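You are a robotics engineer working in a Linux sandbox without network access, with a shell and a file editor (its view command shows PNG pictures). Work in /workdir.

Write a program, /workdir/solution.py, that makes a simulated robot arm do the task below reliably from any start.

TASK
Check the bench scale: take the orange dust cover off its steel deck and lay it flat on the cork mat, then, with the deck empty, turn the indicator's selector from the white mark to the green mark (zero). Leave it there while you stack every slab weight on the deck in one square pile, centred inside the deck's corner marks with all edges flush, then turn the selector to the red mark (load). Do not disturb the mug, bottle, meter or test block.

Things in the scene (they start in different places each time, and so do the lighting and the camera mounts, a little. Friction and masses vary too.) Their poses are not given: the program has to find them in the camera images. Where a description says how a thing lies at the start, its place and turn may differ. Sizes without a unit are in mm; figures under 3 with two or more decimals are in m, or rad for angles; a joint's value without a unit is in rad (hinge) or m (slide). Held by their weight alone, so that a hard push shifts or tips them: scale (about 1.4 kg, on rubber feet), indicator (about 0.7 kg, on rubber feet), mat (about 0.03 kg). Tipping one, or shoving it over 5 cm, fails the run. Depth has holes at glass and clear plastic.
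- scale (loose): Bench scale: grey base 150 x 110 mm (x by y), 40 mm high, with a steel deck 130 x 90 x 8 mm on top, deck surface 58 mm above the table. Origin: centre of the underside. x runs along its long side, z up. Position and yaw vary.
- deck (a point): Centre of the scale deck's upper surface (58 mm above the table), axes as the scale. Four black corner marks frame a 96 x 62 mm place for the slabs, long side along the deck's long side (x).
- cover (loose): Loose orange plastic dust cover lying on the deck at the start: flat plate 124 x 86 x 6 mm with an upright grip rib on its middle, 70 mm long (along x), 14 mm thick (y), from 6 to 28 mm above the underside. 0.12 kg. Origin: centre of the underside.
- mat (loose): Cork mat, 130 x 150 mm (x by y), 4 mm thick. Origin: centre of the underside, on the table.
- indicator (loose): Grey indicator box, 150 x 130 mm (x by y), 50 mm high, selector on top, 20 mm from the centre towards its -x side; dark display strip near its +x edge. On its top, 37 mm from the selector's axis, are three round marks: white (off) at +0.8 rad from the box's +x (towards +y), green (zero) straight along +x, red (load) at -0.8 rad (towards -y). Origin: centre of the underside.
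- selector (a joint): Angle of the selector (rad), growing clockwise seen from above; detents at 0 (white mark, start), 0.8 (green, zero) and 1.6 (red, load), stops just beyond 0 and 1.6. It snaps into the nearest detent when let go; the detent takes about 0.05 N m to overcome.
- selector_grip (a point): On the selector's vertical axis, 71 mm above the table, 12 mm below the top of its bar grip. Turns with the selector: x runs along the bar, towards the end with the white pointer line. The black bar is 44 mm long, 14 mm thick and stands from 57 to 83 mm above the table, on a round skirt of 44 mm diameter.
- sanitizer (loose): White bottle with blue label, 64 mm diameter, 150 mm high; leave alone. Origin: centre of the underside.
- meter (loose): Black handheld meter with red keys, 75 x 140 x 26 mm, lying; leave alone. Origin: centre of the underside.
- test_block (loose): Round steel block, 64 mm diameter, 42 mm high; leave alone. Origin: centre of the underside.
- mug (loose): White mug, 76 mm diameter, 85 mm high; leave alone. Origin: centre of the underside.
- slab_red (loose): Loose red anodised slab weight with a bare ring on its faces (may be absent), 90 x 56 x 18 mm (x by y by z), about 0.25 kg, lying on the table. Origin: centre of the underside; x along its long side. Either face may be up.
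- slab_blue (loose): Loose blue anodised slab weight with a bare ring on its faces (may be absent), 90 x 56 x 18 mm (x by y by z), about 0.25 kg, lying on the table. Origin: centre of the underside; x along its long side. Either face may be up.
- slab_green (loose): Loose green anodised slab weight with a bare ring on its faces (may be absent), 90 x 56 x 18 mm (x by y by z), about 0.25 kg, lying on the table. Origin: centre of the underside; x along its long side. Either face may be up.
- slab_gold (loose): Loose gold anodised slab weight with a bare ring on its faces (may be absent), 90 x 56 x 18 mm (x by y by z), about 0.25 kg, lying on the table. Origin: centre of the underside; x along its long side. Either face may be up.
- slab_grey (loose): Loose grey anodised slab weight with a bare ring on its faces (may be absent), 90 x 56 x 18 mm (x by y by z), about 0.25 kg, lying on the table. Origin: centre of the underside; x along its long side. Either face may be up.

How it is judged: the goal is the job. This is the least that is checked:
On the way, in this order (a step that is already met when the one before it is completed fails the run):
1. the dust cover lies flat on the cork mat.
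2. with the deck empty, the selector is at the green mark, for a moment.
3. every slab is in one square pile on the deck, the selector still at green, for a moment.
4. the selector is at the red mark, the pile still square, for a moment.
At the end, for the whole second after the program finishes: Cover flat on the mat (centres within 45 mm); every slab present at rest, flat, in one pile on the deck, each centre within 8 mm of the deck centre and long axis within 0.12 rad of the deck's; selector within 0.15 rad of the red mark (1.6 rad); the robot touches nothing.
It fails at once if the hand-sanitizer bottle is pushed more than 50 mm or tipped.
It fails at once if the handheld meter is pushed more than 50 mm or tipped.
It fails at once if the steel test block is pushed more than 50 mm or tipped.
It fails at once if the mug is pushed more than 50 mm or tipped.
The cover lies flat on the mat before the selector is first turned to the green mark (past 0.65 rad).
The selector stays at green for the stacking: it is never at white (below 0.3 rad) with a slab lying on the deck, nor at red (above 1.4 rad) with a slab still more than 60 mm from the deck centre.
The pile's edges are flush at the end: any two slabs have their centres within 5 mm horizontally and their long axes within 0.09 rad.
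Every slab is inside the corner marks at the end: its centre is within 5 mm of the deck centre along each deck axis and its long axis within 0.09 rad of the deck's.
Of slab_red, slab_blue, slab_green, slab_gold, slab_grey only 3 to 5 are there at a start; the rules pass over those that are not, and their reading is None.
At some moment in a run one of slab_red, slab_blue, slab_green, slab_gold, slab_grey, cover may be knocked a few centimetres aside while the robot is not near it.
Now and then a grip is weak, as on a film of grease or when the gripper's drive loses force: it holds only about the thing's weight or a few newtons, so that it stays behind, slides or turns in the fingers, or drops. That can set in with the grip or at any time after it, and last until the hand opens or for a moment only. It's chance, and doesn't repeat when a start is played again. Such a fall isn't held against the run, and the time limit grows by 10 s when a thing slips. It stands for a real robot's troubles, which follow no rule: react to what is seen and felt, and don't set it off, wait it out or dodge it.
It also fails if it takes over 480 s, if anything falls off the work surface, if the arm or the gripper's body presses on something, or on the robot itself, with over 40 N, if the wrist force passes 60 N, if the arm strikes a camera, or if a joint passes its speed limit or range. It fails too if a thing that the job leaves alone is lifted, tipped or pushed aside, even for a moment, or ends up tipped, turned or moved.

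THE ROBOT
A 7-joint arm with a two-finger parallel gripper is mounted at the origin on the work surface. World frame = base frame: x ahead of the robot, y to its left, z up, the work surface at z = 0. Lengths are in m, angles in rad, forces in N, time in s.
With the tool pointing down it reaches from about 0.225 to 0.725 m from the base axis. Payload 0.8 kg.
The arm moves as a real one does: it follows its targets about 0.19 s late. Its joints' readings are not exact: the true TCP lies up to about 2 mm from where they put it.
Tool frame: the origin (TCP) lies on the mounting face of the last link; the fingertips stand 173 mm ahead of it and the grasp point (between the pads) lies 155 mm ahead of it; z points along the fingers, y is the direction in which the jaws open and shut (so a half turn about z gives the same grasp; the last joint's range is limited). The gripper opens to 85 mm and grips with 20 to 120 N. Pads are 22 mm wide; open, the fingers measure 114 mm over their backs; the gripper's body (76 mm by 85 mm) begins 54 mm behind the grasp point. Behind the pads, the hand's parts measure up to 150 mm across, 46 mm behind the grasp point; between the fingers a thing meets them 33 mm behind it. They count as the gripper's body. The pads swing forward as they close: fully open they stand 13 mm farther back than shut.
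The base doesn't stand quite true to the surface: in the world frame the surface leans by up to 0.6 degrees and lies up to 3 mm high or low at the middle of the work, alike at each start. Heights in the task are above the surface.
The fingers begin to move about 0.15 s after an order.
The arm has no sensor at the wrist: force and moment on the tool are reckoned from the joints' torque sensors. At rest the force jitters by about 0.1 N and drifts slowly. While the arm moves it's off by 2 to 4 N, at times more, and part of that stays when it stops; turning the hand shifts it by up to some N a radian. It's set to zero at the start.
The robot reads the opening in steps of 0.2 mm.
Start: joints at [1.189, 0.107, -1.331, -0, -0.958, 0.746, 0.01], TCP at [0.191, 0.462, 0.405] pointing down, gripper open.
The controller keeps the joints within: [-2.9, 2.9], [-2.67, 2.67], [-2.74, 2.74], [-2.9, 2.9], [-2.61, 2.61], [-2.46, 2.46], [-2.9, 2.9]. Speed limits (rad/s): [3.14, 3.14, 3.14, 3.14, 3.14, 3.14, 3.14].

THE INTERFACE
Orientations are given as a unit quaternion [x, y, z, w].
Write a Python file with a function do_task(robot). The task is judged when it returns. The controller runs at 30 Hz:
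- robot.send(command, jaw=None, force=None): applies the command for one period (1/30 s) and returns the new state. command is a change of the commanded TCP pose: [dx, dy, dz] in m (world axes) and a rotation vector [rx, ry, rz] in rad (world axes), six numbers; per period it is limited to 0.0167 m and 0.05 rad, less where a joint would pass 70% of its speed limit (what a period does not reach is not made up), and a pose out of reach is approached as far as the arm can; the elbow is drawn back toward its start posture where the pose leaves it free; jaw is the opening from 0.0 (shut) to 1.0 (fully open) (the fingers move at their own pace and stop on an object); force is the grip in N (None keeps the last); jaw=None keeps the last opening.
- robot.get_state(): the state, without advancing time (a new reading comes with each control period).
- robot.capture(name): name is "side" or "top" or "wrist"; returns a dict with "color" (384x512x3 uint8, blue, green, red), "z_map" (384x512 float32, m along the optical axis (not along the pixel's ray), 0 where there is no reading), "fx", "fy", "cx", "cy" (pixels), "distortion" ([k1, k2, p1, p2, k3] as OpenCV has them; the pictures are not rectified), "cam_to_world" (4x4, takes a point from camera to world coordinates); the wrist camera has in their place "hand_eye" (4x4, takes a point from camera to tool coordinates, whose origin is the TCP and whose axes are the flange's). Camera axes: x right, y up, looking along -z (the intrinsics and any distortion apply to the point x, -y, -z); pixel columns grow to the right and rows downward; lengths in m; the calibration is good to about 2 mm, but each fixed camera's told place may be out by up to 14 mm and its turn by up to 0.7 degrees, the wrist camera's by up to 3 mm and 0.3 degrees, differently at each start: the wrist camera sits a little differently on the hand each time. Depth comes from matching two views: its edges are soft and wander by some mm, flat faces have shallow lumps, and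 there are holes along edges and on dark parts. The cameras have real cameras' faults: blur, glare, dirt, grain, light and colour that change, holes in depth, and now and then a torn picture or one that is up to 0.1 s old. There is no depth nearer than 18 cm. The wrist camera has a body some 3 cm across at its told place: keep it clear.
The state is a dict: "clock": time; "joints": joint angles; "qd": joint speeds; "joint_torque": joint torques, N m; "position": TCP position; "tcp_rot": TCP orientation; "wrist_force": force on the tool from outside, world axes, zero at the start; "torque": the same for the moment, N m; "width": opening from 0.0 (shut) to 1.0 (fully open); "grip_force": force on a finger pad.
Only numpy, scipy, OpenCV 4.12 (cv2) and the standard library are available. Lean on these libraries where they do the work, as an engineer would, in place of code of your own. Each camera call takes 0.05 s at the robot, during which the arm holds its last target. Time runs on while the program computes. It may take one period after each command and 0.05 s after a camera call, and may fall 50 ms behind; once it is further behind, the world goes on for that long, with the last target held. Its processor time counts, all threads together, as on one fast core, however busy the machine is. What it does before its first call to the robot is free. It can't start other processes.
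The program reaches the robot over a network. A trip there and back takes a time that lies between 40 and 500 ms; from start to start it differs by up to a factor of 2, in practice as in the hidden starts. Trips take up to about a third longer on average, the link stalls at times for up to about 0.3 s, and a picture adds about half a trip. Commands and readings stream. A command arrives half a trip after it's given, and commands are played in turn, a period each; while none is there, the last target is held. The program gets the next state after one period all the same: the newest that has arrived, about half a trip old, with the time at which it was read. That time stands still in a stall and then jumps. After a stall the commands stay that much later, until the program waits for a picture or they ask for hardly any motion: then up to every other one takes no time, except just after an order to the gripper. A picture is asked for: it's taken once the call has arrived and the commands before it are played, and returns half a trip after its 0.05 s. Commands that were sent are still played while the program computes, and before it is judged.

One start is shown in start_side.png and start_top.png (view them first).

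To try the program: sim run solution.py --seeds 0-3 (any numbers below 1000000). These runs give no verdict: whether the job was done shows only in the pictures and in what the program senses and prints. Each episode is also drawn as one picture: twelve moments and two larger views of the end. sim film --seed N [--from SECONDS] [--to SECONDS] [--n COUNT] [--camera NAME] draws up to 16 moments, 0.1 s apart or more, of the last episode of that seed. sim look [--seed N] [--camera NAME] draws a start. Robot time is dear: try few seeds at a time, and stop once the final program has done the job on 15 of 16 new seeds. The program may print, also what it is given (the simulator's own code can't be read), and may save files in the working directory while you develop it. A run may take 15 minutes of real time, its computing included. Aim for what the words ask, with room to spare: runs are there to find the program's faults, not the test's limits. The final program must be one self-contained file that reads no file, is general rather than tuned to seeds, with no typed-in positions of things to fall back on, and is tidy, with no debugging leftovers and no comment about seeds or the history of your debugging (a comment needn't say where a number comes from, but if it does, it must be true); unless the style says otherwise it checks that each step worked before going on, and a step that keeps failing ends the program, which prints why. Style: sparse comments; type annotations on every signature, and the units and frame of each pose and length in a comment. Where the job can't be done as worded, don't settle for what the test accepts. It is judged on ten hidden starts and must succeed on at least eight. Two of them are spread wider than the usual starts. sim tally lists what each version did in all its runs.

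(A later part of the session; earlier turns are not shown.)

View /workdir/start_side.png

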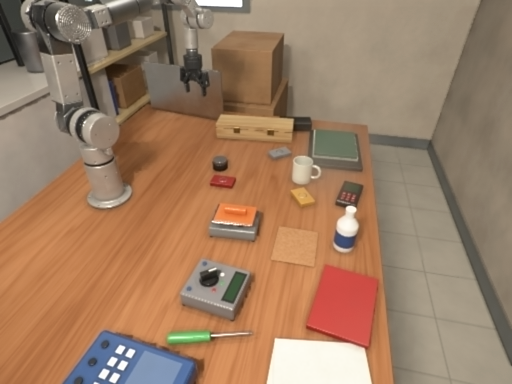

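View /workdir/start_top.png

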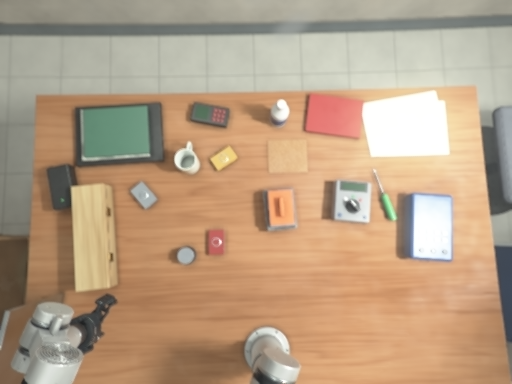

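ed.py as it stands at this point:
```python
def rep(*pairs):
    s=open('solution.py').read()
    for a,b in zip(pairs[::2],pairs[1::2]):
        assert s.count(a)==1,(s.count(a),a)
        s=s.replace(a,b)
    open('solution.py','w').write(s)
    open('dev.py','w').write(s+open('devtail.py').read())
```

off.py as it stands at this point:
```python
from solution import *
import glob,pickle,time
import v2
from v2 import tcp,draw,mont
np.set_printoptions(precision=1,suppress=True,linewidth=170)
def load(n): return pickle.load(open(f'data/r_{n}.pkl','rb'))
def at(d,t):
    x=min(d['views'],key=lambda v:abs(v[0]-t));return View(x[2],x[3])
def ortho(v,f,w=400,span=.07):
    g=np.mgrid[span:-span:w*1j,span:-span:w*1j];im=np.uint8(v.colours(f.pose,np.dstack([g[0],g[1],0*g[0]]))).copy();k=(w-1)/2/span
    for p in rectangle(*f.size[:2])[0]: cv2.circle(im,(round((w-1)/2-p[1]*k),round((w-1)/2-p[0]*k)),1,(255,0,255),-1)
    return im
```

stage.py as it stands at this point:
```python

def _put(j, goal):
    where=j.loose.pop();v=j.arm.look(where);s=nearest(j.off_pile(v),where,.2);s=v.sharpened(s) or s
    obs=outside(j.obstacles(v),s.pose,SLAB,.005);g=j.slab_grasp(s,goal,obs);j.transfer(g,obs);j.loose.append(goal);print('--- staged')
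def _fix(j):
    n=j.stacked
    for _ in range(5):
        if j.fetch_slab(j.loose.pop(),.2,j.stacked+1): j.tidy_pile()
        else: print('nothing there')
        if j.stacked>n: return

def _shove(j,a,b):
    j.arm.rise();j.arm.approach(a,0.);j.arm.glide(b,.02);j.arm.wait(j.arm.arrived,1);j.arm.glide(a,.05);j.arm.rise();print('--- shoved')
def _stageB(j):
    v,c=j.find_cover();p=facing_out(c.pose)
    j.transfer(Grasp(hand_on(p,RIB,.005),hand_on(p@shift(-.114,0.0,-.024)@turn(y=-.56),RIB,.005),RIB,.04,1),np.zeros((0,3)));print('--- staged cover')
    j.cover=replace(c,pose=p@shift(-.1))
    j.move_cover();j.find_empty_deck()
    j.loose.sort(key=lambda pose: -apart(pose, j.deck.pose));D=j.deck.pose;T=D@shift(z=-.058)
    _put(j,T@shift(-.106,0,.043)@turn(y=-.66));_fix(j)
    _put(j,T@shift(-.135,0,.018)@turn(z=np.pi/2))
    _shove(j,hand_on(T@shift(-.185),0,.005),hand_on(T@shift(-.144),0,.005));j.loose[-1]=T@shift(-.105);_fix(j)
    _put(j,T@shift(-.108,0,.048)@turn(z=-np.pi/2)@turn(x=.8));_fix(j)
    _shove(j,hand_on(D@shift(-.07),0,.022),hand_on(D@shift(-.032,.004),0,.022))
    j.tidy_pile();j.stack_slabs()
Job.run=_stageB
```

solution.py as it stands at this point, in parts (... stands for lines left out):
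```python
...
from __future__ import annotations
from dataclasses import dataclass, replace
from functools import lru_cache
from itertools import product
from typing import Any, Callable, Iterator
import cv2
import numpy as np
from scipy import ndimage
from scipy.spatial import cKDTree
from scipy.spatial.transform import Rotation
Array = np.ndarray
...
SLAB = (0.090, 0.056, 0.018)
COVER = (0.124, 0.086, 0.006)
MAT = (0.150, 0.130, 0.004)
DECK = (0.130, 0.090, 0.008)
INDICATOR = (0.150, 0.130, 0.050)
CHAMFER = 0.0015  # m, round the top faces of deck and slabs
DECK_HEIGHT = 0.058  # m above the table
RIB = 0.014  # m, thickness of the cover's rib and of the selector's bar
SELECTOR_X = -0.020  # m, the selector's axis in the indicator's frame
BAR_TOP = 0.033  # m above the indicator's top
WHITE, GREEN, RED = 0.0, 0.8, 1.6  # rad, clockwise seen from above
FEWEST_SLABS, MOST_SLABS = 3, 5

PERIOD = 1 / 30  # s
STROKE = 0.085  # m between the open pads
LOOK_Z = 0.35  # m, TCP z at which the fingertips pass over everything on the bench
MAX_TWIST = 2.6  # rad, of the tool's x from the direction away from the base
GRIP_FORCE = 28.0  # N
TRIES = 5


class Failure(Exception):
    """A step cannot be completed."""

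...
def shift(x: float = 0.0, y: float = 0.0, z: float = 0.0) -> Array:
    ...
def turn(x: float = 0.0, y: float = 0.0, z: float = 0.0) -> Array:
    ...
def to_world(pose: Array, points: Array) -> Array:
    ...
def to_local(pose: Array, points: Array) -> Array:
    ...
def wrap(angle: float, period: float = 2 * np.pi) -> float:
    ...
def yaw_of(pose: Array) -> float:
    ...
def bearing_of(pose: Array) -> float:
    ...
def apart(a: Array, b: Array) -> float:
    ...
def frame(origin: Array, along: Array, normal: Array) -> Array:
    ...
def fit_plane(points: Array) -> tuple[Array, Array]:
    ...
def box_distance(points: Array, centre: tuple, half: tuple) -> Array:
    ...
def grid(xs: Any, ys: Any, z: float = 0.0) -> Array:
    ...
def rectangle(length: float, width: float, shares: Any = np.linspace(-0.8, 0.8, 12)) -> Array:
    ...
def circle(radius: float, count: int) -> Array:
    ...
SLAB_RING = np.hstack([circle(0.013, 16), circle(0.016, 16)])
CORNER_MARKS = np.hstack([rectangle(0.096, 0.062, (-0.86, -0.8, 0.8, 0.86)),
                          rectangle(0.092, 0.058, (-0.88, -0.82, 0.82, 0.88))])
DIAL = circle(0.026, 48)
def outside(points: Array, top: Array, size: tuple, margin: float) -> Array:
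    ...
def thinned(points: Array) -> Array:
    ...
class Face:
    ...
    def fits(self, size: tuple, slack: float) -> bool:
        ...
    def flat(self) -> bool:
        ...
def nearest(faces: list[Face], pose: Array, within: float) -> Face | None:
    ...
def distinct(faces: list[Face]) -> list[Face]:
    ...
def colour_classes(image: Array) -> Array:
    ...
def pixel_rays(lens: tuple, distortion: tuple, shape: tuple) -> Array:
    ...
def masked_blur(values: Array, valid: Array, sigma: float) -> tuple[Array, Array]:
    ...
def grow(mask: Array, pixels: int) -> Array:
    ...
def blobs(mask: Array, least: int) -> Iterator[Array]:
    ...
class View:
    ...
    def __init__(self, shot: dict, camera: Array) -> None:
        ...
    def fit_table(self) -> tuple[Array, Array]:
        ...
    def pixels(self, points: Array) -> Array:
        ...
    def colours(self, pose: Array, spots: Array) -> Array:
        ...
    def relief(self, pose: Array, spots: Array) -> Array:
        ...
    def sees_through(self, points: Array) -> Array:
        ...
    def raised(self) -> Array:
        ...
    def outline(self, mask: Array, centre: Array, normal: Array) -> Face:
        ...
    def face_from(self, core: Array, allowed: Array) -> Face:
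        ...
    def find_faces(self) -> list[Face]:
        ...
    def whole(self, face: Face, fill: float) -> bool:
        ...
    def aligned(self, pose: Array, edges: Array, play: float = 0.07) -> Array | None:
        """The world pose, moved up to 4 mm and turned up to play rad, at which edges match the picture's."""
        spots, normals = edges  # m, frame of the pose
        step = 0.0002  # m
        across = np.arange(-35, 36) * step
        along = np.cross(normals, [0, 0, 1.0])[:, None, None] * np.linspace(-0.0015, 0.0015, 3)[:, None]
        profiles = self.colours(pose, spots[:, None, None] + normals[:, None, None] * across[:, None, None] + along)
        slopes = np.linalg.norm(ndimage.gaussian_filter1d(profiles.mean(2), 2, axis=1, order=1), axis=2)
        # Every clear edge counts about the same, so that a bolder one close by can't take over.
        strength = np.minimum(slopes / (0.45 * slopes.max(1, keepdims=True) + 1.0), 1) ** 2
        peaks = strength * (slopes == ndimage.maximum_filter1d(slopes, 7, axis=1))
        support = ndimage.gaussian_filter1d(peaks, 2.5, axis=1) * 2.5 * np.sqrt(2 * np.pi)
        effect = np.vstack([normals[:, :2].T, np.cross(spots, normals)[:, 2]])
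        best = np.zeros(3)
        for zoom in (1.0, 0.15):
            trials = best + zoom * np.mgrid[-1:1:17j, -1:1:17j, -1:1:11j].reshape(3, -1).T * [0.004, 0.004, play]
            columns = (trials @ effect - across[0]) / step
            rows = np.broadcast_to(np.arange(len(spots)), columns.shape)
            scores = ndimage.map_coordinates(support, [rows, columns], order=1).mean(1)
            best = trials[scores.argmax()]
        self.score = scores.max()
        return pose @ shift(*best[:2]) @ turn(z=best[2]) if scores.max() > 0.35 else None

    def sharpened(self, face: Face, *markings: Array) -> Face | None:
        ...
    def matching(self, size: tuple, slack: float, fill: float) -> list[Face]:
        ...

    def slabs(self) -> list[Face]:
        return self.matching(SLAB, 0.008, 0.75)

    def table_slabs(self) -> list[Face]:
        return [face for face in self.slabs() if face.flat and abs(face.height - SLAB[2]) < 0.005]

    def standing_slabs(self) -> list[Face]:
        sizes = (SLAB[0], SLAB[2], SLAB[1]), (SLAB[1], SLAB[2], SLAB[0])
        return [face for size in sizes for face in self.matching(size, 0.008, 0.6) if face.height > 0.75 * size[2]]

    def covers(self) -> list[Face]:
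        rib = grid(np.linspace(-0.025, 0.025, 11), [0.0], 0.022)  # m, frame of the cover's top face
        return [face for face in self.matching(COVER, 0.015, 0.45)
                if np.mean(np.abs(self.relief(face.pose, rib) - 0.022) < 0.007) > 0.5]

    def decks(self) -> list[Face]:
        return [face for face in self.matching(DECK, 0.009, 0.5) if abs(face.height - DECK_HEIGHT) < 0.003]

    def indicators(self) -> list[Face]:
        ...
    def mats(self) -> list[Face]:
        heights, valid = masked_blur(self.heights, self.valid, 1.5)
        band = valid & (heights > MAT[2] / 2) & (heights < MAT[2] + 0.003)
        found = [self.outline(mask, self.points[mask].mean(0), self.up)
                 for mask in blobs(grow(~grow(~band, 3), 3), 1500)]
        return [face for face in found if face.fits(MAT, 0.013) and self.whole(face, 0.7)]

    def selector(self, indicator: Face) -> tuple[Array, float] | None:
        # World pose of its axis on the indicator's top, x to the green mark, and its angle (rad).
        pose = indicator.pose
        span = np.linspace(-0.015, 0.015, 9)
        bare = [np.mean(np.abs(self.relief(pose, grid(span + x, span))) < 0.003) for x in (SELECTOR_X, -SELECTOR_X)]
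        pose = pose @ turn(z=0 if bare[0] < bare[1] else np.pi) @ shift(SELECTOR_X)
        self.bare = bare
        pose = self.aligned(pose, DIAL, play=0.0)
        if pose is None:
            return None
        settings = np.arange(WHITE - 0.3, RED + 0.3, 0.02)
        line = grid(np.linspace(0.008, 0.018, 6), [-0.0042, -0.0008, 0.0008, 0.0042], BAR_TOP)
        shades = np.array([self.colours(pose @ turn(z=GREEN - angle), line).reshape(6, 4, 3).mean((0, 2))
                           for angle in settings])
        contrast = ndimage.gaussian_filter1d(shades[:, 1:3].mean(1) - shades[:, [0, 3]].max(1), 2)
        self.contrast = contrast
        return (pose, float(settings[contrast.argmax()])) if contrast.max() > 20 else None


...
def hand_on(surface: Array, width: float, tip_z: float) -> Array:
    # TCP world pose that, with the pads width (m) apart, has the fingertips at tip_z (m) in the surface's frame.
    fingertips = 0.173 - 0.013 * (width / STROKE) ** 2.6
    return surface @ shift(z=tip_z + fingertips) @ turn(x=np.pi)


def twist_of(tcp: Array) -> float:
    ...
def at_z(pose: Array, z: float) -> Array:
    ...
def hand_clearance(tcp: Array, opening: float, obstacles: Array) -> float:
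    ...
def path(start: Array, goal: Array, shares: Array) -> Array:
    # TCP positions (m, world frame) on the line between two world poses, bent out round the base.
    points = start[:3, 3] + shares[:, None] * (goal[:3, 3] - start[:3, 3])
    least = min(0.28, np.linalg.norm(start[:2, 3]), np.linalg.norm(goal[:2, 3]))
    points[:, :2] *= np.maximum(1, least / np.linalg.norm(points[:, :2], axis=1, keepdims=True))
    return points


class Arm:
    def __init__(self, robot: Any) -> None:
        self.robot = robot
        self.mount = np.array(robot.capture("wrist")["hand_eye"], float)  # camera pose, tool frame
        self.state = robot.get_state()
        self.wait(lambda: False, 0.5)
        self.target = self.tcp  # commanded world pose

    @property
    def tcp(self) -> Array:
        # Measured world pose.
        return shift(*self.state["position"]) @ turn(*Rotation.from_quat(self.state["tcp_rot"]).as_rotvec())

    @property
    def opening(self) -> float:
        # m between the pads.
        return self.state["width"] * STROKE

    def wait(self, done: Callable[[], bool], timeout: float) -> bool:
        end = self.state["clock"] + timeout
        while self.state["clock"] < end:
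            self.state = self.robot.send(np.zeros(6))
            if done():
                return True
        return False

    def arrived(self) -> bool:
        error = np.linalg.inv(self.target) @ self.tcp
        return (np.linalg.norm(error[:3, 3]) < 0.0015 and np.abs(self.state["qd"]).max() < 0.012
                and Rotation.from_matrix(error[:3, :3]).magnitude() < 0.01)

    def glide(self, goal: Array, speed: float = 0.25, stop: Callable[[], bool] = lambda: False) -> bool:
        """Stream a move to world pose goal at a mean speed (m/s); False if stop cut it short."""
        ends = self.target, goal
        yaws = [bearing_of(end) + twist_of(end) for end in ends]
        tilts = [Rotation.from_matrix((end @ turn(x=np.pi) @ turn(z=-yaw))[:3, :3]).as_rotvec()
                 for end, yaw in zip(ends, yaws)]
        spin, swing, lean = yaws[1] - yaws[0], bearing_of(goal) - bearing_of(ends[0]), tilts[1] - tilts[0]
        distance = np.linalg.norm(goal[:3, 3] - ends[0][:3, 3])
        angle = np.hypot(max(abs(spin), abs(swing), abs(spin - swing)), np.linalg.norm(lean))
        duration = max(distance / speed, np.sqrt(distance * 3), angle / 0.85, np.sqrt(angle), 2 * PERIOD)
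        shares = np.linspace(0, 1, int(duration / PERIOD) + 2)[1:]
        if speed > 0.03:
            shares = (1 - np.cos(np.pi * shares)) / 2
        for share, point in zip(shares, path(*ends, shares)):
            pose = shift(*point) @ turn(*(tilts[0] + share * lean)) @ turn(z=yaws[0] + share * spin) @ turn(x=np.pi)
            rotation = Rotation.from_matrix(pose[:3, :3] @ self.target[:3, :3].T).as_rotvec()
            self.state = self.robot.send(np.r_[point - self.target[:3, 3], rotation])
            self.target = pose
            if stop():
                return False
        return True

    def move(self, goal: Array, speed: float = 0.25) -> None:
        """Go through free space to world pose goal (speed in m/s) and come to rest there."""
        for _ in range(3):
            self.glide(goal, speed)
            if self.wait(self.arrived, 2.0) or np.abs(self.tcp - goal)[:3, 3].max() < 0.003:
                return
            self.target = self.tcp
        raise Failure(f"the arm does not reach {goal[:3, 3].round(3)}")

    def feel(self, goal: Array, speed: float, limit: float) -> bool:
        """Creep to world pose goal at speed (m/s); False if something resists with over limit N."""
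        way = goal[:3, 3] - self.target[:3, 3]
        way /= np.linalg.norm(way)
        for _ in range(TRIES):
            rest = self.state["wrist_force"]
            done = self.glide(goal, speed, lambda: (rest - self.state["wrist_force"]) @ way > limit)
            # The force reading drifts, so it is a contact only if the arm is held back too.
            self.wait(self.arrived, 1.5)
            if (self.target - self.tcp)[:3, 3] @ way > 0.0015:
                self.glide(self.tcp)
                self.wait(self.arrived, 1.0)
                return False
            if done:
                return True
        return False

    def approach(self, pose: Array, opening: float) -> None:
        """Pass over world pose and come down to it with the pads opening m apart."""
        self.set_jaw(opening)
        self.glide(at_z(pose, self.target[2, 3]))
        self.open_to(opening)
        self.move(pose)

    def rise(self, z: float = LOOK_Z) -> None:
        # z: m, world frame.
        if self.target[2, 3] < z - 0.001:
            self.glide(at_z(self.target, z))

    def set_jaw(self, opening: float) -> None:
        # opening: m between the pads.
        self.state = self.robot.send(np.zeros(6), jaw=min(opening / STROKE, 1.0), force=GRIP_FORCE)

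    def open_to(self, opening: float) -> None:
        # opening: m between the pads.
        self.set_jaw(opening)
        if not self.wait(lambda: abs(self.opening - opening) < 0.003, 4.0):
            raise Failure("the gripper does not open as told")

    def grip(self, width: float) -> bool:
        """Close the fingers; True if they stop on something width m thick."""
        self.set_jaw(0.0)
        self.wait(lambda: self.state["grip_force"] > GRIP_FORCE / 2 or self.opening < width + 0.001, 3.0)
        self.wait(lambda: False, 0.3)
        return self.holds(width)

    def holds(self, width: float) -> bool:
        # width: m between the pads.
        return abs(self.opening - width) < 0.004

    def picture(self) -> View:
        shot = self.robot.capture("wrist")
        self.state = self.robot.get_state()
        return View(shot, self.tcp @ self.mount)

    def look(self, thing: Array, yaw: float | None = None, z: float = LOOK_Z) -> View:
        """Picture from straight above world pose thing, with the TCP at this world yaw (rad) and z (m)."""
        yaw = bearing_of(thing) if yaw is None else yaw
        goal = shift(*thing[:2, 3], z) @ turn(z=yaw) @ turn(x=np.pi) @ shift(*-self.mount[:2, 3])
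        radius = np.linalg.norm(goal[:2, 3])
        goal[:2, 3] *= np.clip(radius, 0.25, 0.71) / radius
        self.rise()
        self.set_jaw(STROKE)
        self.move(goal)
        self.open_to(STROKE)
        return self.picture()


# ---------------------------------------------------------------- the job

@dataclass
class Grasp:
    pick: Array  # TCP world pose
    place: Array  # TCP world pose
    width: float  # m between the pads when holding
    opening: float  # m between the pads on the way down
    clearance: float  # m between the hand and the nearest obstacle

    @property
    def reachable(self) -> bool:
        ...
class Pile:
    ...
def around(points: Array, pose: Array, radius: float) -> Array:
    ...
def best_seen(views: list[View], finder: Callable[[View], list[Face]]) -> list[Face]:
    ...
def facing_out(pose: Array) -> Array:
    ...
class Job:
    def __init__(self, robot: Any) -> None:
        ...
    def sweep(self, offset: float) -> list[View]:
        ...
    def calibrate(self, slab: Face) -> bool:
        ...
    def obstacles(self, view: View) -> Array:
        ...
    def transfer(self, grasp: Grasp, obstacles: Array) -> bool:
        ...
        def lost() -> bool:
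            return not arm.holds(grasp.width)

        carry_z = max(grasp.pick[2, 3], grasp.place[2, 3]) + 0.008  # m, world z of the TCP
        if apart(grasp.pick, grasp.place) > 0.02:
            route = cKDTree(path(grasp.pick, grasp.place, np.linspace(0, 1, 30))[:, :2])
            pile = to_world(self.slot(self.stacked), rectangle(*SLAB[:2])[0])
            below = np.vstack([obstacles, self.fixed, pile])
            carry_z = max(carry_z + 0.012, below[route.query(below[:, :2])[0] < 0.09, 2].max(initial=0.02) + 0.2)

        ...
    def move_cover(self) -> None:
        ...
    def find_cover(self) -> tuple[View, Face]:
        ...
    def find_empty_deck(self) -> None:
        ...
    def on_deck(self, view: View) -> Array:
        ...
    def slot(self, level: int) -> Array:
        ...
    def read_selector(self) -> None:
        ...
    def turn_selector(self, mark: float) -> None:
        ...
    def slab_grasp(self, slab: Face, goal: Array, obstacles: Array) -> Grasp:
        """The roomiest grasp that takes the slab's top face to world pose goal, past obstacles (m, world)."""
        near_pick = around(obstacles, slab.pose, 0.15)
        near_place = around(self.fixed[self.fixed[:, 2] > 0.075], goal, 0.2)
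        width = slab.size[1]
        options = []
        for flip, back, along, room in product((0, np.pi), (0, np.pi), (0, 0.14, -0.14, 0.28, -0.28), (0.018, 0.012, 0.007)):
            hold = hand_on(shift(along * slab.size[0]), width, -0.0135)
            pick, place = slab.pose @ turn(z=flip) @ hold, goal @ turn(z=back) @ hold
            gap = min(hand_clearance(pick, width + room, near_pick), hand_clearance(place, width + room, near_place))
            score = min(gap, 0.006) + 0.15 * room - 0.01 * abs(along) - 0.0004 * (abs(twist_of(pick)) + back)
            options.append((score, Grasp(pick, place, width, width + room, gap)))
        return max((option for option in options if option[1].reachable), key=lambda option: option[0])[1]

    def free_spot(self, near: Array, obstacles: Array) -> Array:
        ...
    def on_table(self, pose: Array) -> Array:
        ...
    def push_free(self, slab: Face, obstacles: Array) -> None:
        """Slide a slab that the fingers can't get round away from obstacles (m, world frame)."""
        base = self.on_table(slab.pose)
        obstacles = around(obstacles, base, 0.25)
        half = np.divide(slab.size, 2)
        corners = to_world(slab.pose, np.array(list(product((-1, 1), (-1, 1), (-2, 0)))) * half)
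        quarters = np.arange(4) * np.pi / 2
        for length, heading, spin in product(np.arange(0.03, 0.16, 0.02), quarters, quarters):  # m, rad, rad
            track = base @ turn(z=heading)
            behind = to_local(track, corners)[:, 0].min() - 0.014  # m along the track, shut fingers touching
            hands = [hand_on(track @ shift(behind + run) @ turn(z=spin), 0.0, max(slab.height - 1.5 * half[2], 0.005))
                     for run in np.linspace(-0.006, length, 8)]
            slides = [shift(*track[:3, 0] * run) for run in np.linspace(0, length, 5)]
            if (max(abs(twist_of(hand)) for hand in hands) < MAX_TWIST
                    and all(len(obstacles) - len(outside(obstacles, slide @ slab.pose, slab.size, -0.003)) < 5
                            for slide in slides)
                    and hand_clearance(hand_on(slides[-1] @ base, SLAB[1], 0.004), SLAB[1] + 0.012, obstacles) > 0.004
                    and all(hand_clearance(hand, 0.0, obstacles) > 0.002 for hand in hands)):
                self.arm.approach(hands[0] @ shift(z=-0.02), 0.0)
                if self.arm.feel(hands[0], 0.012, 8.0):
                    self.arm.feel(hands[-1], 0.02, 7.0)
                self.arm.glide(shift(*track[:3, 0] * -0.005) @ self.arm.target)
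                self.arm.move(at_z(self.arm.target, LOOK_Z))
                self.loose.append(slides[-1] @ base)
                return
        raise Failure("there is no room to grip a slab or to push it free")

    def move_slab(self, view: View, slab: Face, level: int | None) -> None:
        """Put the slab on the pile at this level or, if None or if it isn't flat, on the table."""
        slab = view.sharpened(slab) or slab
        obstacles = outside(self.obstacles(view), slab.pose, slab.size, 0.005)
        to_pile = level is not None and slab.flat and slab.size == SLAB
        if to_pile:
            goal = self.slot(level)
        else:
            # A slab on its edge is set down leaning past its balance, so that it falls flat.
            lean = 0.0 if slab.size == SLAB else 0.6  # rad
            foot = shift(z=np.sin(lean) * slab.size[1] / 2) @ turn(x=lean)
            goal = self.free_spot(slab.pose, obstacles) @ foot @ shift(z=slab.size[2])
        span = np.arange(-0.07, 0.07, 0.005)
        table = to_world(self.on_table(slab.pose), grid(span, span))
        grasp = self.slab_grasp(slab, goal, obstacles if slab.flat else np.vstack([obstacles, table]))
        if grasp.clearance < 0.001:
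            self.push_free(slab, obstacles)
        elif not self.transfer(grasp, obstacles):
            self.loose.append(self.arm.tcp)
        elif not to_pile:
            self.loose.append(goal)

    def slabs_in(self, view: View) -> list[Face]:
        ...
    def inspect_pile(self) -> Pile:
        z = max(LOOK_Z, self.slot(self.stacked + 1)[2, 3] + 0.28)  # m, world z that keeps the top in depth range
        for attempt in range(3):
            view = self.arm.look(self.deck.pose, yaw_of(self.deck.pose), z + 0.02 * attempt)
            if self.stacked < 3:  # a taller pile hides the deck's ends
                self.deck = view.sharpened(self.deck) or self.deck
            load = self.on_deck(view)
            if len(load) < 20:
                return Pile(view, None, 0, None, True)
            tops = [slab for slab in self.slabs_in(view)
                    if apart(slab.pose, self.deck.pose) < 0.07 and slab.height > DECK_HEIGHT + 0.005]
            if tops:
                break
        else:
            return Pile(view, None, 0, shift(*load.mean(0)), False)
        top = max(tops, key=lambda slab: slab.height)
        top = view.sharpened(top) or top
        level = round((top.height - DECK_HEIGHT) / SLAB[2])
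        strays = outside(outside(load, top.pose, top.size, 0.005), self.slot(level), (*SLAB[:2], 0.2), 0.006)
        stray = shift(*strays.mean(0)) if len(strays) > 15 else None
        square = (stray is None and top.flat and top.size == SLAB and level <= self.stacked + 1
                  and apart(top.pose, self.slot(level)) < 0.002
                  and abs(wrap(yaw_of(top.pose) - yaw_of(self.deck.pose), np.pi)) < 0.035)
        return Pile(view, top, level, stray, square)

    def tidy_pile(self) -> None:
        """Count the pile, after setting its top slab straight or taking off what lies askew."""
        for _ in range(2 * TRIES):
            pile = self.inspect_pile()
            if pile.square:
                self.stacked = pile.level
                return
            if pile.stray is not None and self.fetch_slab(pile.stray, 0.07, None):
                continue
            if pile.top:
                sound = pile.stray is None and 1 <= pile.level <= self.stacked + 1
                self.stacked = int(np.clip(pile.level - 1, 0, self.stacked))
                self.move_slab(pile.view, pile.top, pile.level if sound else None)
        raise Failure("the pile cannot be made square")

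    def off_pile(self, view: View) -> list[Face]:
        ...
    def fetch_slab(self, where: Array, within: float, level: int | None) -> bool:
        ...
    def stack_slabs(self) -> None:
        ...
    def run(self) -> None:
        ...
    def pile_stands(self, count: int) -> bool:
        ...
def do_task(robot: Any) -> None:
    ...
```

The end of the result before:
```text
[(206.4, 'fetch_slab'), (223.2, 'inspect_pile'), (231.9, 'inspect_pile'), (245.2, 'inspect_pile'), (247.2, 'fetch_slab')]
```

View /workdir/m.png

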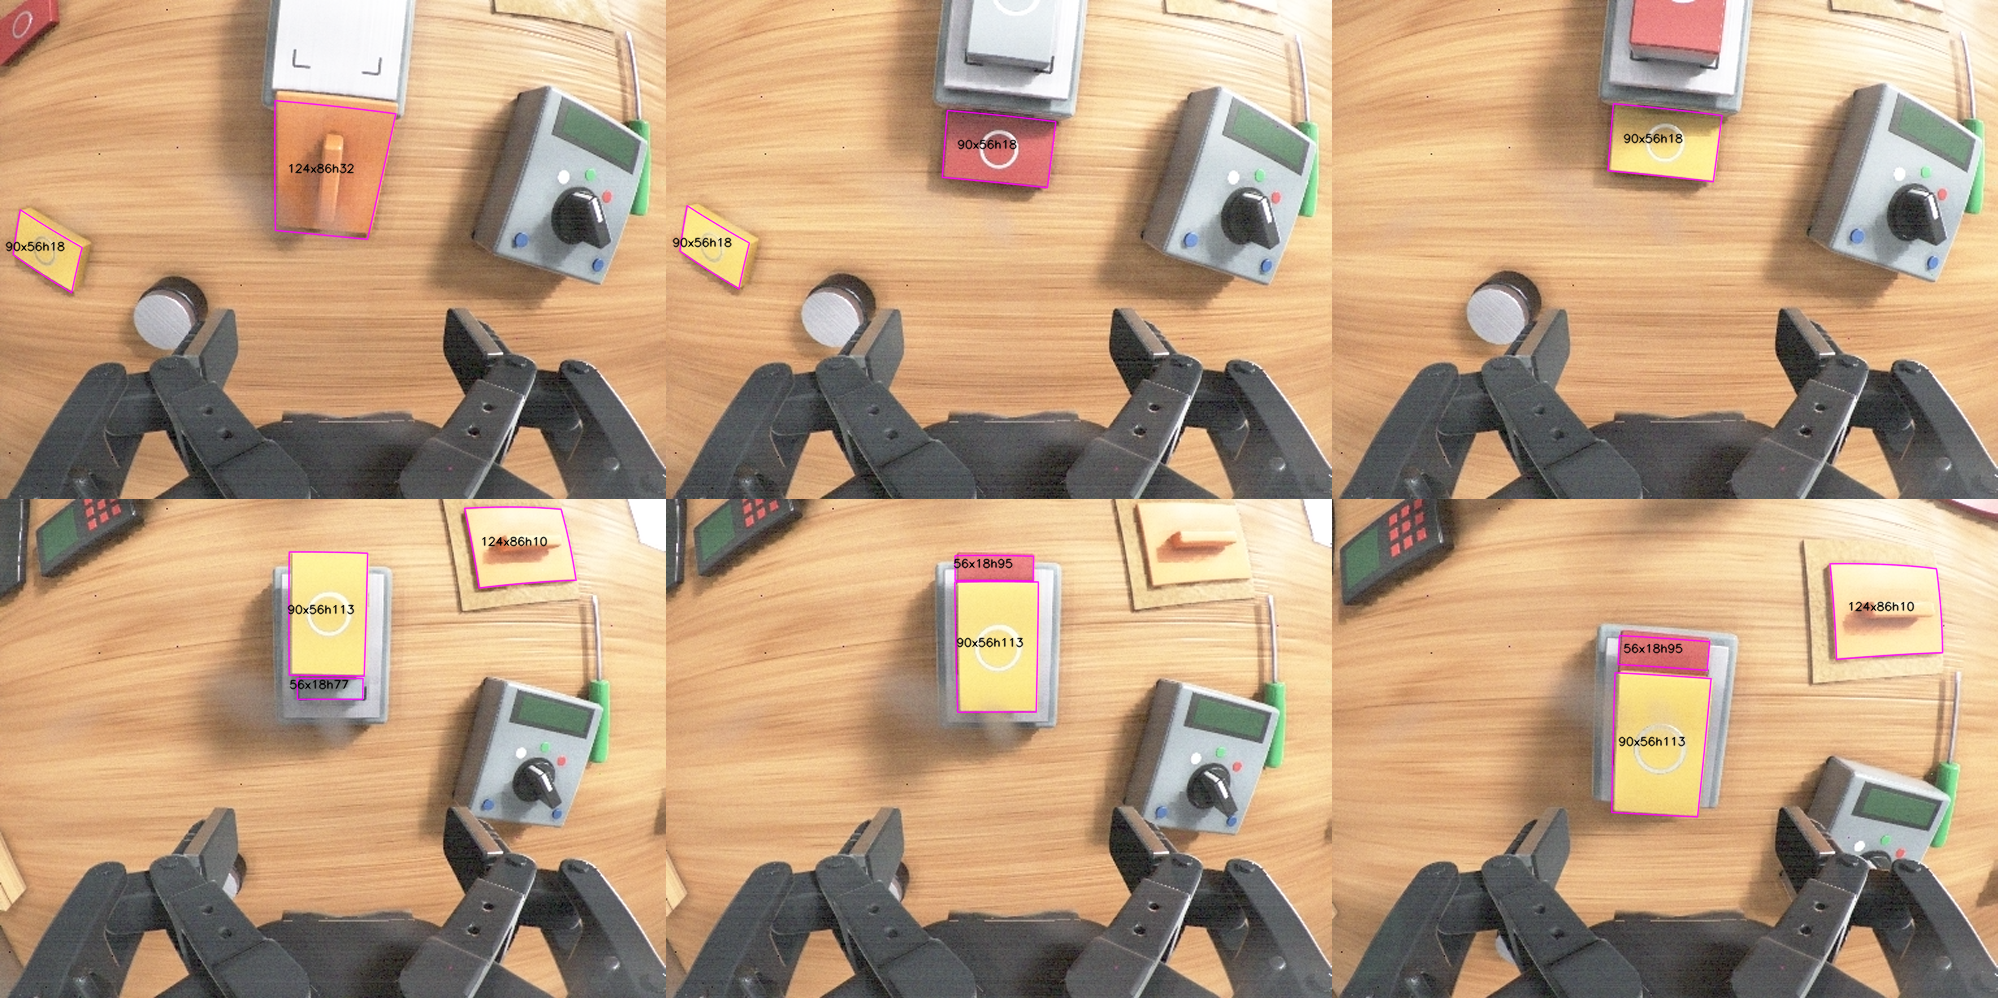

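```bash
cd /workdir; python3 - <<'E'
from ed import rep
s=open('solution.py').read()
def between(a,b): return s[s.index(a):s.index(b)]
rep(between('    def standing_slabs','    def covers'),'''    def standing_slabs(self) -> list[Face]:
        """Narrow faces with nothing higher beside them, which would make them mere ledges."""
        sizes = (SLAB[0], SLAB[2], SLAB[1]), (SLAB[1], SLAB[2], SLAB[0])
        flanks = grid(np.linspace(-0.02, 0.02, 5), [-0.024, -0.018, 0.018, 0.024])  # m, frame of the face
        return [face for size in sizes for face in self.matching(size, 0.008, 0.6)
                if face.height > 0.75 * size[2] and np.mean(self.relief(face.pose, flanks) < 0.006) > 0.8]

''',
'''            if self.stacked < 3:  # a taller pile hides the deck's ends
                self.deck = view.sharpened(self.deck) or self.deck
''','''            deck = self.stacked < 3 and view.sharpened(self.deck)  # a taller pile hides the deck's ends
            if deck and apart(deck.pose, self.deck.pose) > 0.0018:
                self.deck = deck
''',
'''                  and apart(top.pose, self.slot(level)) < 0.002
                  and abs(wrap(yaw_of(top.pose) - yaw_of(self.deck.pose), np.pi)) < 0.035)''',
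'''                  and apart(top.pose, self.slot(level)) < 0.0018 * leeway
                  and abs(wrap(yaw_of(top.pose) - yaw_of(self.deck.pose), np.pi)) < 0.03 * leeway)''',
'        square = (stray is None','        leeway = 1.0 if level > self.stacked else 1.4  # noise must not undo a slab that has passed\n        square = (stray is None',
'''                sound = pile.stray is None and 1 <= pile.level <= self.stacked + 1
''','''                # A slab that is far out may hide shifted ones, so it comes off to let them be seen.
                near = apart(pile.top.pose, self.deck.pose) < (0.008 if pile.level > self.stacked else 0.004)
                sound = pile.stray is None and (pile.level == 1 or near and 1 < pile.level <= self.stacked + 1)
''',
'''        raise Failure("there is no room to grip a slab or to push it free")
''','''        if not self.loose:
            raise Failure("there is no room to grip a slab or to push it free")
        self.loose.insert(0, slab.pose)
''',
'    clearance: float  # m between the hand and the nearest obstacle\n','    clearance: float  # m between the hand and the nearest obstacle\n    overhang: float = 0.011  # m by which the thing reaches below the fingertips\n',
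'Grasp(pick, place, width, width + room, gap)','Grasp(pick, place, width, width + room, gap, slab.size[2] - BITE)',
'width, -0.0135)','width, -BITE)',
'GRIP_FORCE = 28','BITE = 0.0135  # m by which the fingertips reach down a slab\'s sides\nGRIP_FORCE = 28',
'''            carry_z = max(carry_z + 0.012, below[route.query(below[:, :2])[0] < 0.09, 2].max(initial=0.02) + 0.2)
''','''            highest = below[route.query(below[:, :2])[0] < 0.09, 2].max(initial=0.02)
            carry_z = max(carry_z + 0.012, highest + 0.02 + grasp.overhang + FINGERTIPS)
''',
'fingertips = 0.173 -','fingertips = FINGERTIPS -',
'LOOK_Z = 0.35','FINGERTIPS = 0.173  # m along tool z, jaws shut\nLOOK_Z = 0.35',
'        self.score = scores.max()\n','','        self.bare = bare\n','','        self.contrast = contrast\n','')
E
python3 - <<'E'
from off import *
ims=[]
for n in(71113,55786,20984,6817):
  d=load(n)
  for k in(2,3):
    v=View(*d['views'][k][2:]);h,_=masked_blur(v.heights,v.valid,1.5);im=cv2.applyColorMap(np.uint8(np.clip((h+.001)/.008,0,1)*255),cv2.COLORMAP_TURBO);ims+=[draw(v,v.mats()+v.indicators())[:260],im[:260]]
  vs=[View(*x[2:]) for x in d['views'][:7]]
  for fn in (View.covers,View.mats,View.indicators,View.table_slabs): print(n,fn.__name__,[len(fn(v)) for v in vs])
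  for x in d['views']:
    v=View(*x[2:]);o=v.standing_slabs()+[s for s in v.slabs() if abs(s.height-.018)>.003 and apart(s.pose,d['deck'])>.03]
    if o: print('   odd',x[0],[(f.size,f.pose[:3,3]*1e3) for f in o])
mont(ims,4)
E
```

View /workdir/m.png

```text
71113 covers [0, 1, 1, 0, 1, 1, 1]
71113 mats [0, 1, 1, 1, 0, 0, 0]
71113 indicators [0, 0, 0, 0, 1, 1, 0]
71113 table_slabs [2, 2, 2, 0, 0, 2, 2]
55786 covers [0, 0, 1, 0, 1, 1, 1]
55786 mats [0, 1, 1, 1, 0, 0, 0]
55786 indicators [0, 0, 1, 1, 1, 1, 0]
55786 table_slabs [4, 4, 2, 0, 0, 3, 2]
20984 covers [0, 0, 1, 0, 1, 1, 1]
20984 mats [0, 1, 1, 1, 0, 0, 0]
20984 indicators [0, 0, 1, 1, 1, 1, 0]
20984 table_slabs [4, 4, 2, 0, 1, 4, 3]
6817 covers [0, 0, 0, 0, 1, 1, 1]
6817 mats [0, 1, 1, 1, 1, 1, 0]
6817 indicators [0, 0, 1, 1, 0, 0, 0]
6817 table_slabs [3, 4, 4, 1, 1, 2, 2]
```

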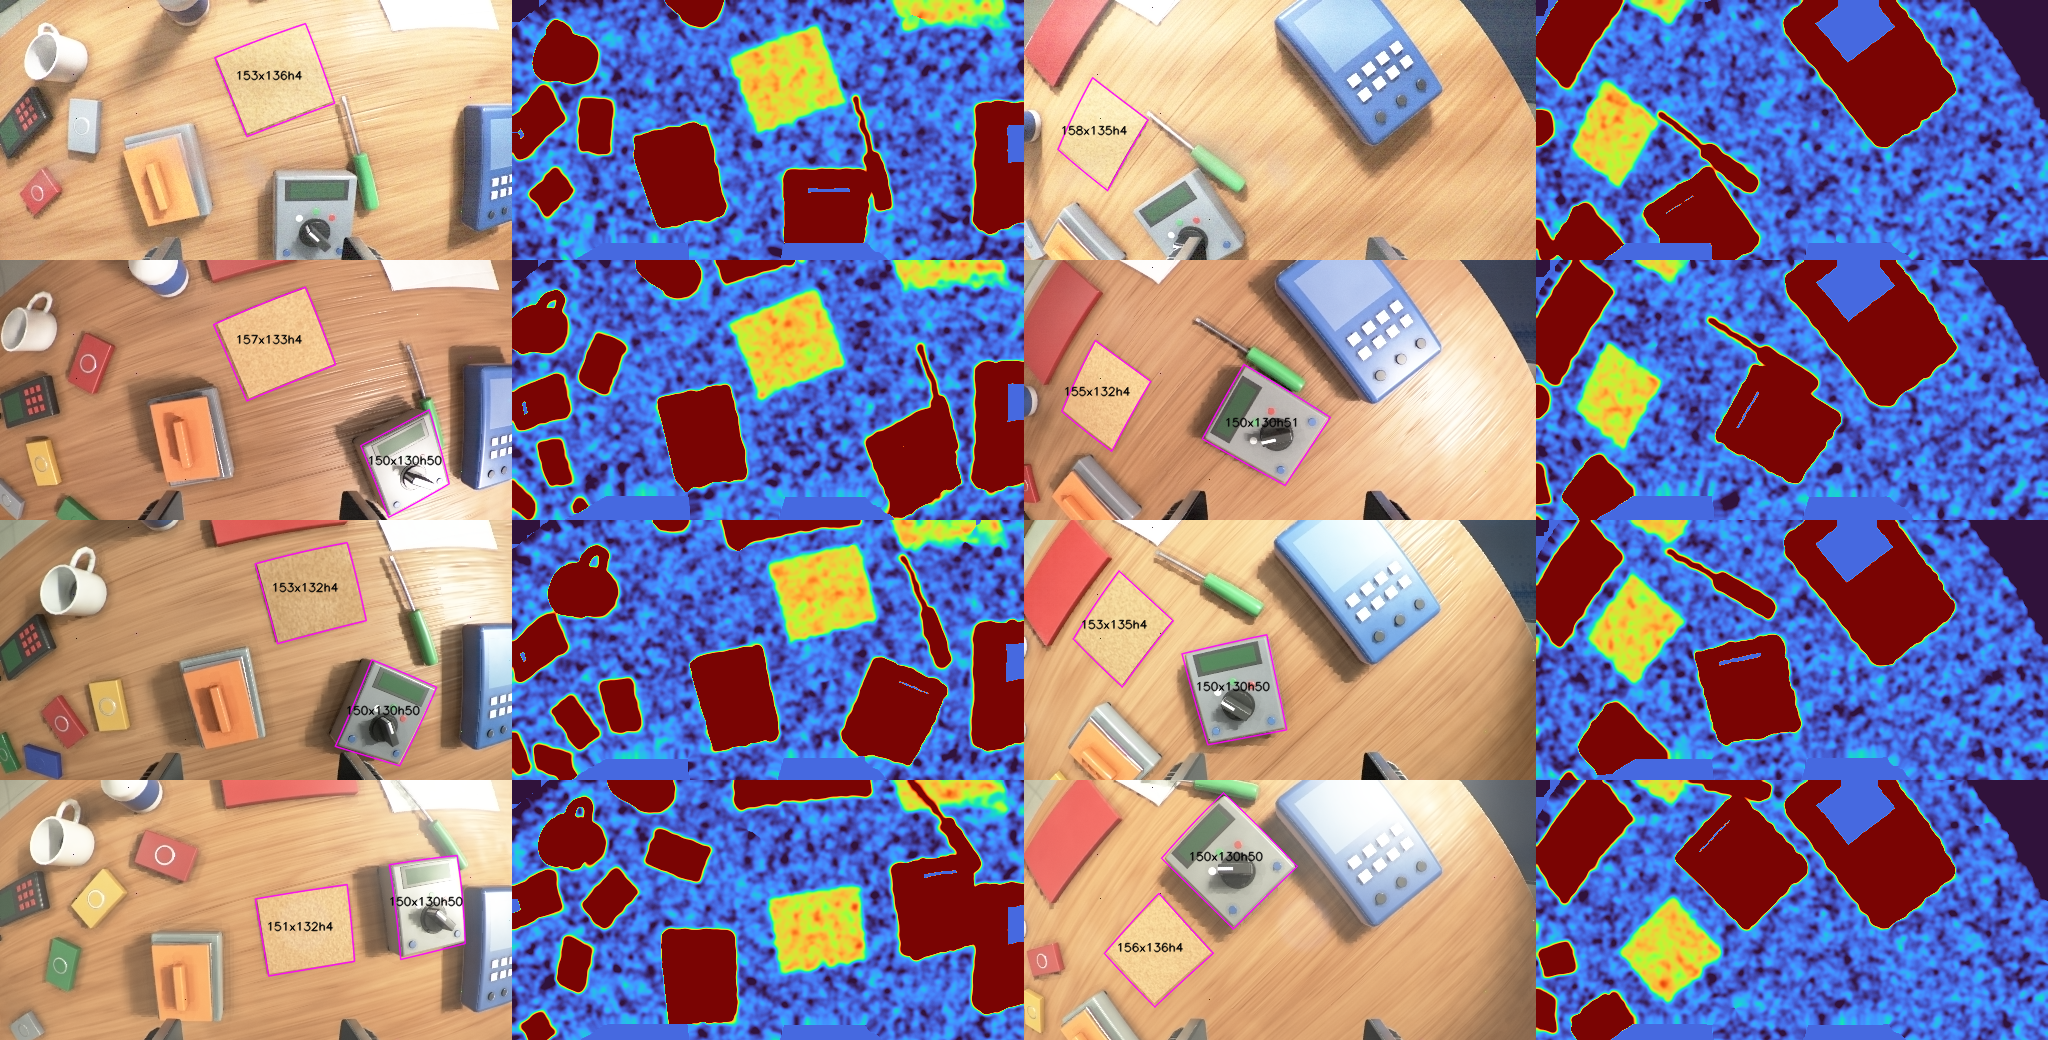

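```bash
cd /workdir; python3 - <<'E'
from ed import rep
rep('''        found = [self.outline(mask, self.points[mask].mean(0), self.up)
                 for mask in blobs(grow(~grow(~band, 3), 3), 1500)]
''','''        not_paper = band & (colour_classes(self.image) > 0)
        found = [self.outline(mask, self.points[mask].mean(0), self.up)
                 for area in (band, not_paper) for mask in blobs(grow(~grow(~area, 3), 3), 1500)]
''')
s=open('stage.py').read()
s=s[:s.index('def _stageB')]+'''
def _stageC(j):
    j.move_cover();j.find_empty_deck()
    j.loose.sort(key=lambda pose: -apart(pose, j.deck.pose));D=j.deck.pose
    _fix(j);_fix(j)
    _shove(j,hand_on(D@shift(-.075),0,.004),hand_on(D@shift(-.034,.004),0,.004))
    a=j.arm;w=j.loose.pop();v=a.look(w);s=v.sharpened(nearest(v.slabs(),w,.1));p=facing_out(s.pose);hold=hand_on(shift(.025),.056,-.0135)
    a.approach(p@hold,.074);a.grip(.056);a.rise(.3)
    g=j.on_table(shift(*p[:2,3])@turn(z=bearing_of(p)))@shift(.03,0,.0485)@turn(y=-1.46)@hold
    a.move(shift(z=.08)@g);a.feel(g,.02,5);a.open_to(.085);a.move(a.target@shift(z=-.04));a.rise(.3);a.move(at_z(p@hold,.4));j.loose.append(p);print('--- on end')
    j.stack_slabs()
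Job.run=_stageC
'''
open('stage.py','w').write(s)
E
cat dev.py stage.py > dev2.py; sim run dev2.py --seeds 5
```

```text
seed 5: ran (119.76 s, 2.81 s of it while the program computed)
  peaks (forces smoothed over 0.04 s; joint_speed as a share of its limit): {'wrist_N': 5.32, 'joint_speed': 0.7}
  printed:
    18.4 sweep
    27.3 calib True [-2.9 -1.5 -0. ] slabs 4
    30.9 cover to mat 204.7 h 64.2
    43.6 transfer ok [538.8 -38.7 239.3] [ 647.4 -212.   184. ] open 40 clear 33.4
    46.5 cover to mat 1.6 h 9.9
    48.6    deck [536.1 -36.9  55.5] -0.094 
    63.9 transfer ok [706.6  96.6 172. ] [535.7 -38.7 228.6] open 74 clear 26.1
    65.8    deck [536.1 -36.9  55.5] -0.094 top [ 0.7  0.4 18.2] yaw -0.008 
    80.8 transfer ok [435.7 253.7 172.1] [535.7 -38.9 246.6] open 74 clear 26.7
    82.5    deck [536.1 -36.9  55.5] -0.094 top [ 0.3  0.6 36.2] yaw -0.004 
    --- shoved
    Stopped: the arm does not reach [0.6 0.3 0.4].
    data/r_55786.pkl
seed 5 drawn, picture: /workdir/pics/film_11_5.png
1 run
```

View /workdir/pics/film_11_5.png

```bash
cd /workdir; python3 - <<'E'
from off import *
L=np.array(load(55786)['log']);print((L[L[:,0]>103][::15,:4]*[1,1e3,1e3,1e3]))
E
```

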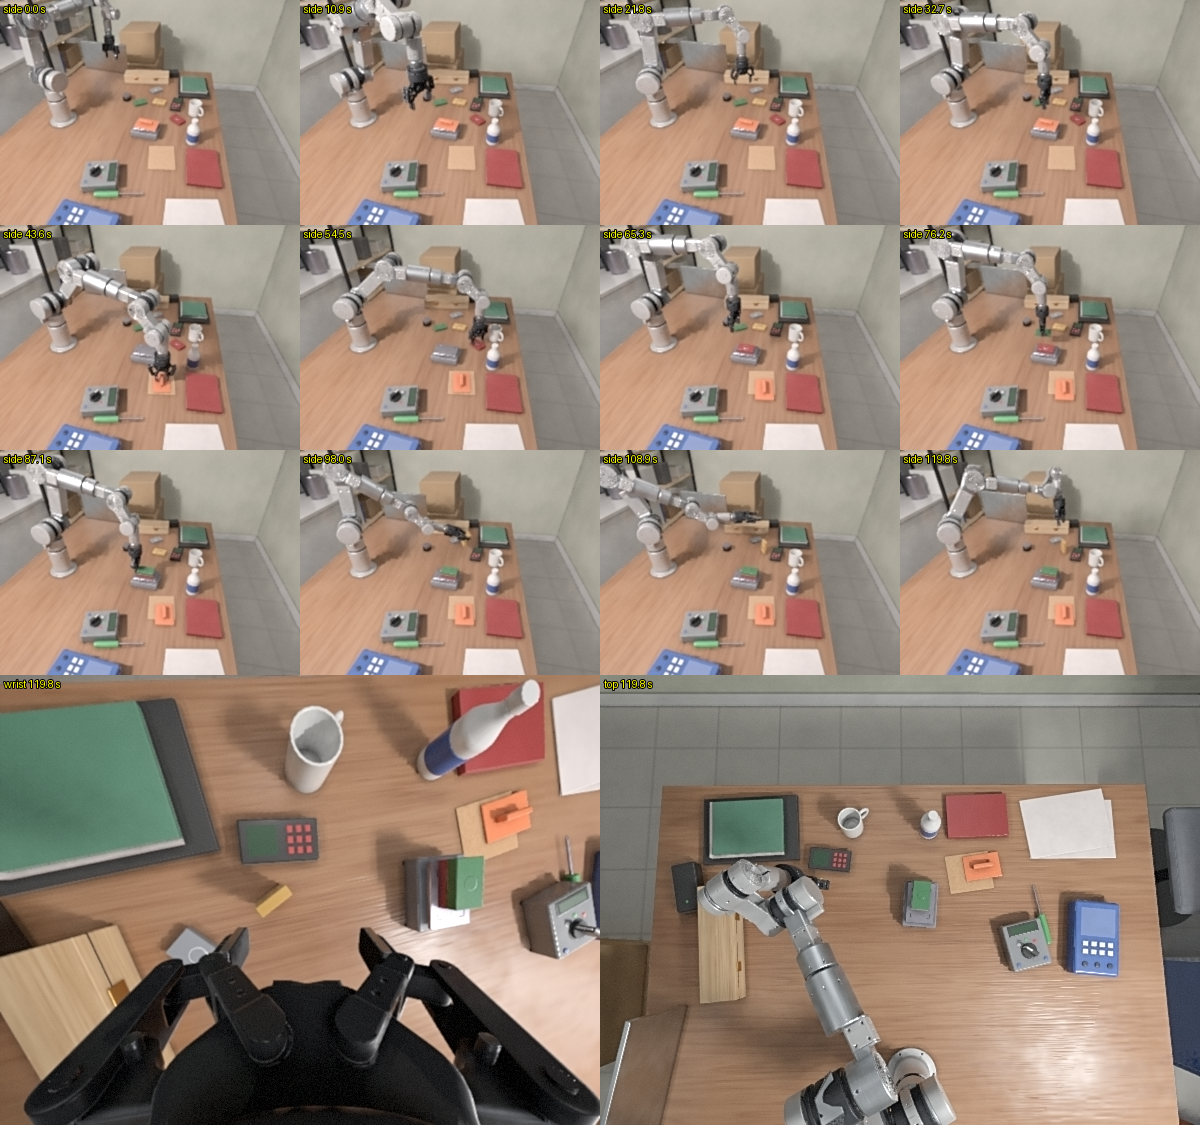

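```text
[[103.  460.5 224.  147.2]
 [103.5 460.5 224.  137.3]
 [104.  460.5 223.9 127.5]
 [104.5 460.5 223.9 117.4]
 [105.  460.5 223.9 107.7]
 [105.5 460.5 223.9  97.7]
 [106.  460.5 224.   91.1]
 [106.5 461.8 224.6  93.5]
 [107.  461.5 224.5  92.3]
 [107.5 426.7 207.6  94.9]
 [108.  424.8 206.5  94.9]
 [108.5 425.1 206.8 180.4]
 [109.  422.9 206.4 292.1]
 [109.5 439.9 212.1 308.1]
 [110.  464.3 217.9 303.6]
 [110.5 456.3 248.9 294.7]
 [111.  471.5 257.8 306.4]
 [111.5 472.6 257.  306.5]
 [112.  472.5 256.9 306.4]
 [112.5 470.8 258.2 309.8]
 [113.  470.7 258.3 310.1]
 [113.5 492.7 266.6 328.5]
 [114.  528.5 310.9 354.7]
 [114.5 533.9 315.6 361.5]
 [115.  533.9 315.6 362.3]
 [115.5 533.9 315.6 362.3]
 [116.  534.  315.6 363.2]
 [116.5 554.9 308.5 373.6]
 [117.  558.4 306.4 375.9]
 [117.5 558.5 306.2 375.9]
 [118.  558.5 306.2 375.8]]
```

```bash
cd /workdir; python3 - <<'E'
s=open('stage.py').read()
s=s.replace("a.rise(.3);a.move(at_z(p@hold,.4));","a.rise(.2);[a.move(shift(*(g[:2,3]*(1+.06*k)),.2+.03*k)@turn(z=bearing_of(g))@turn(y=-1.46*(1-k/5))@turn(x=np.pi)) for k in range(1,6)];print(a.state['joints']);")
open('stage.py','w').write(s)
E
cat dev.py stage.py > dev2.py; sim run dev2.py --seeds 5
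```

```text
seed 5: ran (250.92 s, 5.99 s of it while the program computed)
  peaks (forces smoothed over 0.04 s; joint_speed as a share of its limit): {'wrist_N': 11.38, 'joint_speed': 0.42}
  printed:
    18.6 sweep
    27.6 calib True [-2.4 -1.5 -0. ] slabs 4
    31.2 cover to mat 205.4 h 64.3
    43.8 transfer ok [539.1 -38.8 239.3] [ 647.6 -212.8  184. ] open 40 clear 31.9
    46.6 cover to mat 0.9 h 9.9
    48.9    deck [536.5 -36.8  55.5] -0.094 
    64.1 transfer ok [707.   96.7 172. ] [536.2 -38.7 228.6] open 74 clear 26.1
    66.0    deck [536.5 -36.8  55.5] -0.094 top [ 0.9  0.6 18.1] yaw -0.003 
    80.8 transfer ok [436.1 254.1 172.1] [536.1 -38.9 246.6] open 74 clear 26.3
    82.6    deck [536.5 -36.8  55.5] -0.094 top [ 0.1  0.9 36.2] yaw -0.008 
    --- shoved
    [ 0.5  0.6 -0.8 -0.  -0.7  0.9  0. ]
    --- on end
    134.9  contact at dz 4.0 (v=0.008)
    135.7 transfer ok [566.2 274.9 172.9] [536.1 -39.1 264.6] open 74 clear 64.8
    137.4    deck [536.5 -36.8  55.5] -0.094 top [ 2.2  0.8 54. ] yaw -0.002 
    151.1 transfer ok [538.3 -38.5 264.7] [502.2 131.7 172.4] open 74 clear 35.1
    153.3    deck [536.5 -36.8  55.5] -0.094 top [21.3  2.3 36.1] yaw -0.016 
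    165.8 transfer ok [557.7 -38.7 246.7] [ 401.4 -181.3  168.7] open 74 clear 18.7
    168.0    deck [536.5 -36.8  55.5] -0.094 top [20.9  2.1 18.1] yaw -0.006 
    178.6 transfer ok [557.2 -38.5 228.7] [536.2 -38.7 228.6] open 74 clear 1.7
    180.5    deck [536.5 -36.8  55.5] -0.094 top [ 0.3  0.7 18.1] yaw -0.004 
    194.9 transfer ok [ 401.1 -180.   168.7] [536.1 -38.9 246.6] open 74 clear 43.3
    196.7    deck [536.5 -36.8  55.5] -0.094 top [ 1.1  0.8 36.2] yaw -0.002 
    211.3 transfer ok [502.  133.1 171. ] [536.1 -39.1 264.6] open 74 clear 42.8
    213.0    deck [536.5 -36.8  55.5] -0.094 top [ 0.2  1.  54.1] yaw -0.002 
    230.3 transfer ok [521.5 440.8 173.8] [536.  -39.3 282.6] open 74 clear 36.7
    232.0    deck [536.5 -36.8  55.5] -0.094 top [-0.   0.7 72.1] yaw -0.002 
    248.8 sweep
    Done: cover on the mat, 4 slabs stacked, selector at red.
    data/r_55786.pkl
seed 5 drawn, picture: /workdir/pics/film_12_5.png
1 run
```

```bash
cd /workdir; python3 - <<'E'
from ed import rep
rep('''        span = np.arange(-0.07, 0.07, 0.005)
        table = to_world(self.on_table(slab.pose), grid(span, span))
        grasp = self.slab_grasp(slab, goal, obstacles if slab.flat else np.vstack([obstacles, table]))
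''','''        grasp = self.slab_grasp(slab, goal, obstacles)
''','''        near_place = around(''','''        if slab.flat:  # the fingertips stop short of whatever it lies on
            near_pick = near_pick[to_local(slab.pose, near_pick)[:, 2] > -BITE - 0.001]
        else:
            span = np.arange(-0.07, 0.07, 0.005)  # m, table under the slab
            near_pick = np.vstack([near_pick, to_world(self.on_table(slab.pose), grid(span, span))])
        near_place = around(''')
s=open('stage.py').read()
s=s.replace("    _fix(j);_fix(j)\n    _shove(j,hand_on(D@shift(-.075),0,.004),hand_on(D@shift(-.034,.004),0,.004))\n","    j.loose.pop();j.loose.pop()\n").replace("    j.stack_slabs()","    _fix(j)").replace('-1.46','-1.52').replace('.0485','.047')
open('stage.py','w').write(s)
E
cat dev.py stage.py > dev2.py; sim run dev2.py --seeds 5
```

```text
seed 5: ran (66.53 s, 1.85 s of it while the program computed)
  peaks (forces smoothed over 0.04 s; joint_speed as a share of its limit): {'wrist_N': 4.88, 'joint_speed': 0.7}
  printed:
    18.4 sweep
    27.2 calib True [-2.2 -1.5 -0. ] slabs 4
    30.8 cover to mat 205.4 h 64.3
    43.6 transfer ok [539.6 -38.6 239.3] [ 647.6 -212.9  184. ] open 40 clear 32.9
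    46.5 cover to mat 1.2 h 9.9
    48.6    deck [536.7 -37.1  55.5] -0.094 
    Stopped: the arm does not reach [0.5 0.2 0.2].
    data/r_55786.pkl
seed 5 drawn, picture: /workdir/pics/film_13_5.png
1 run
```

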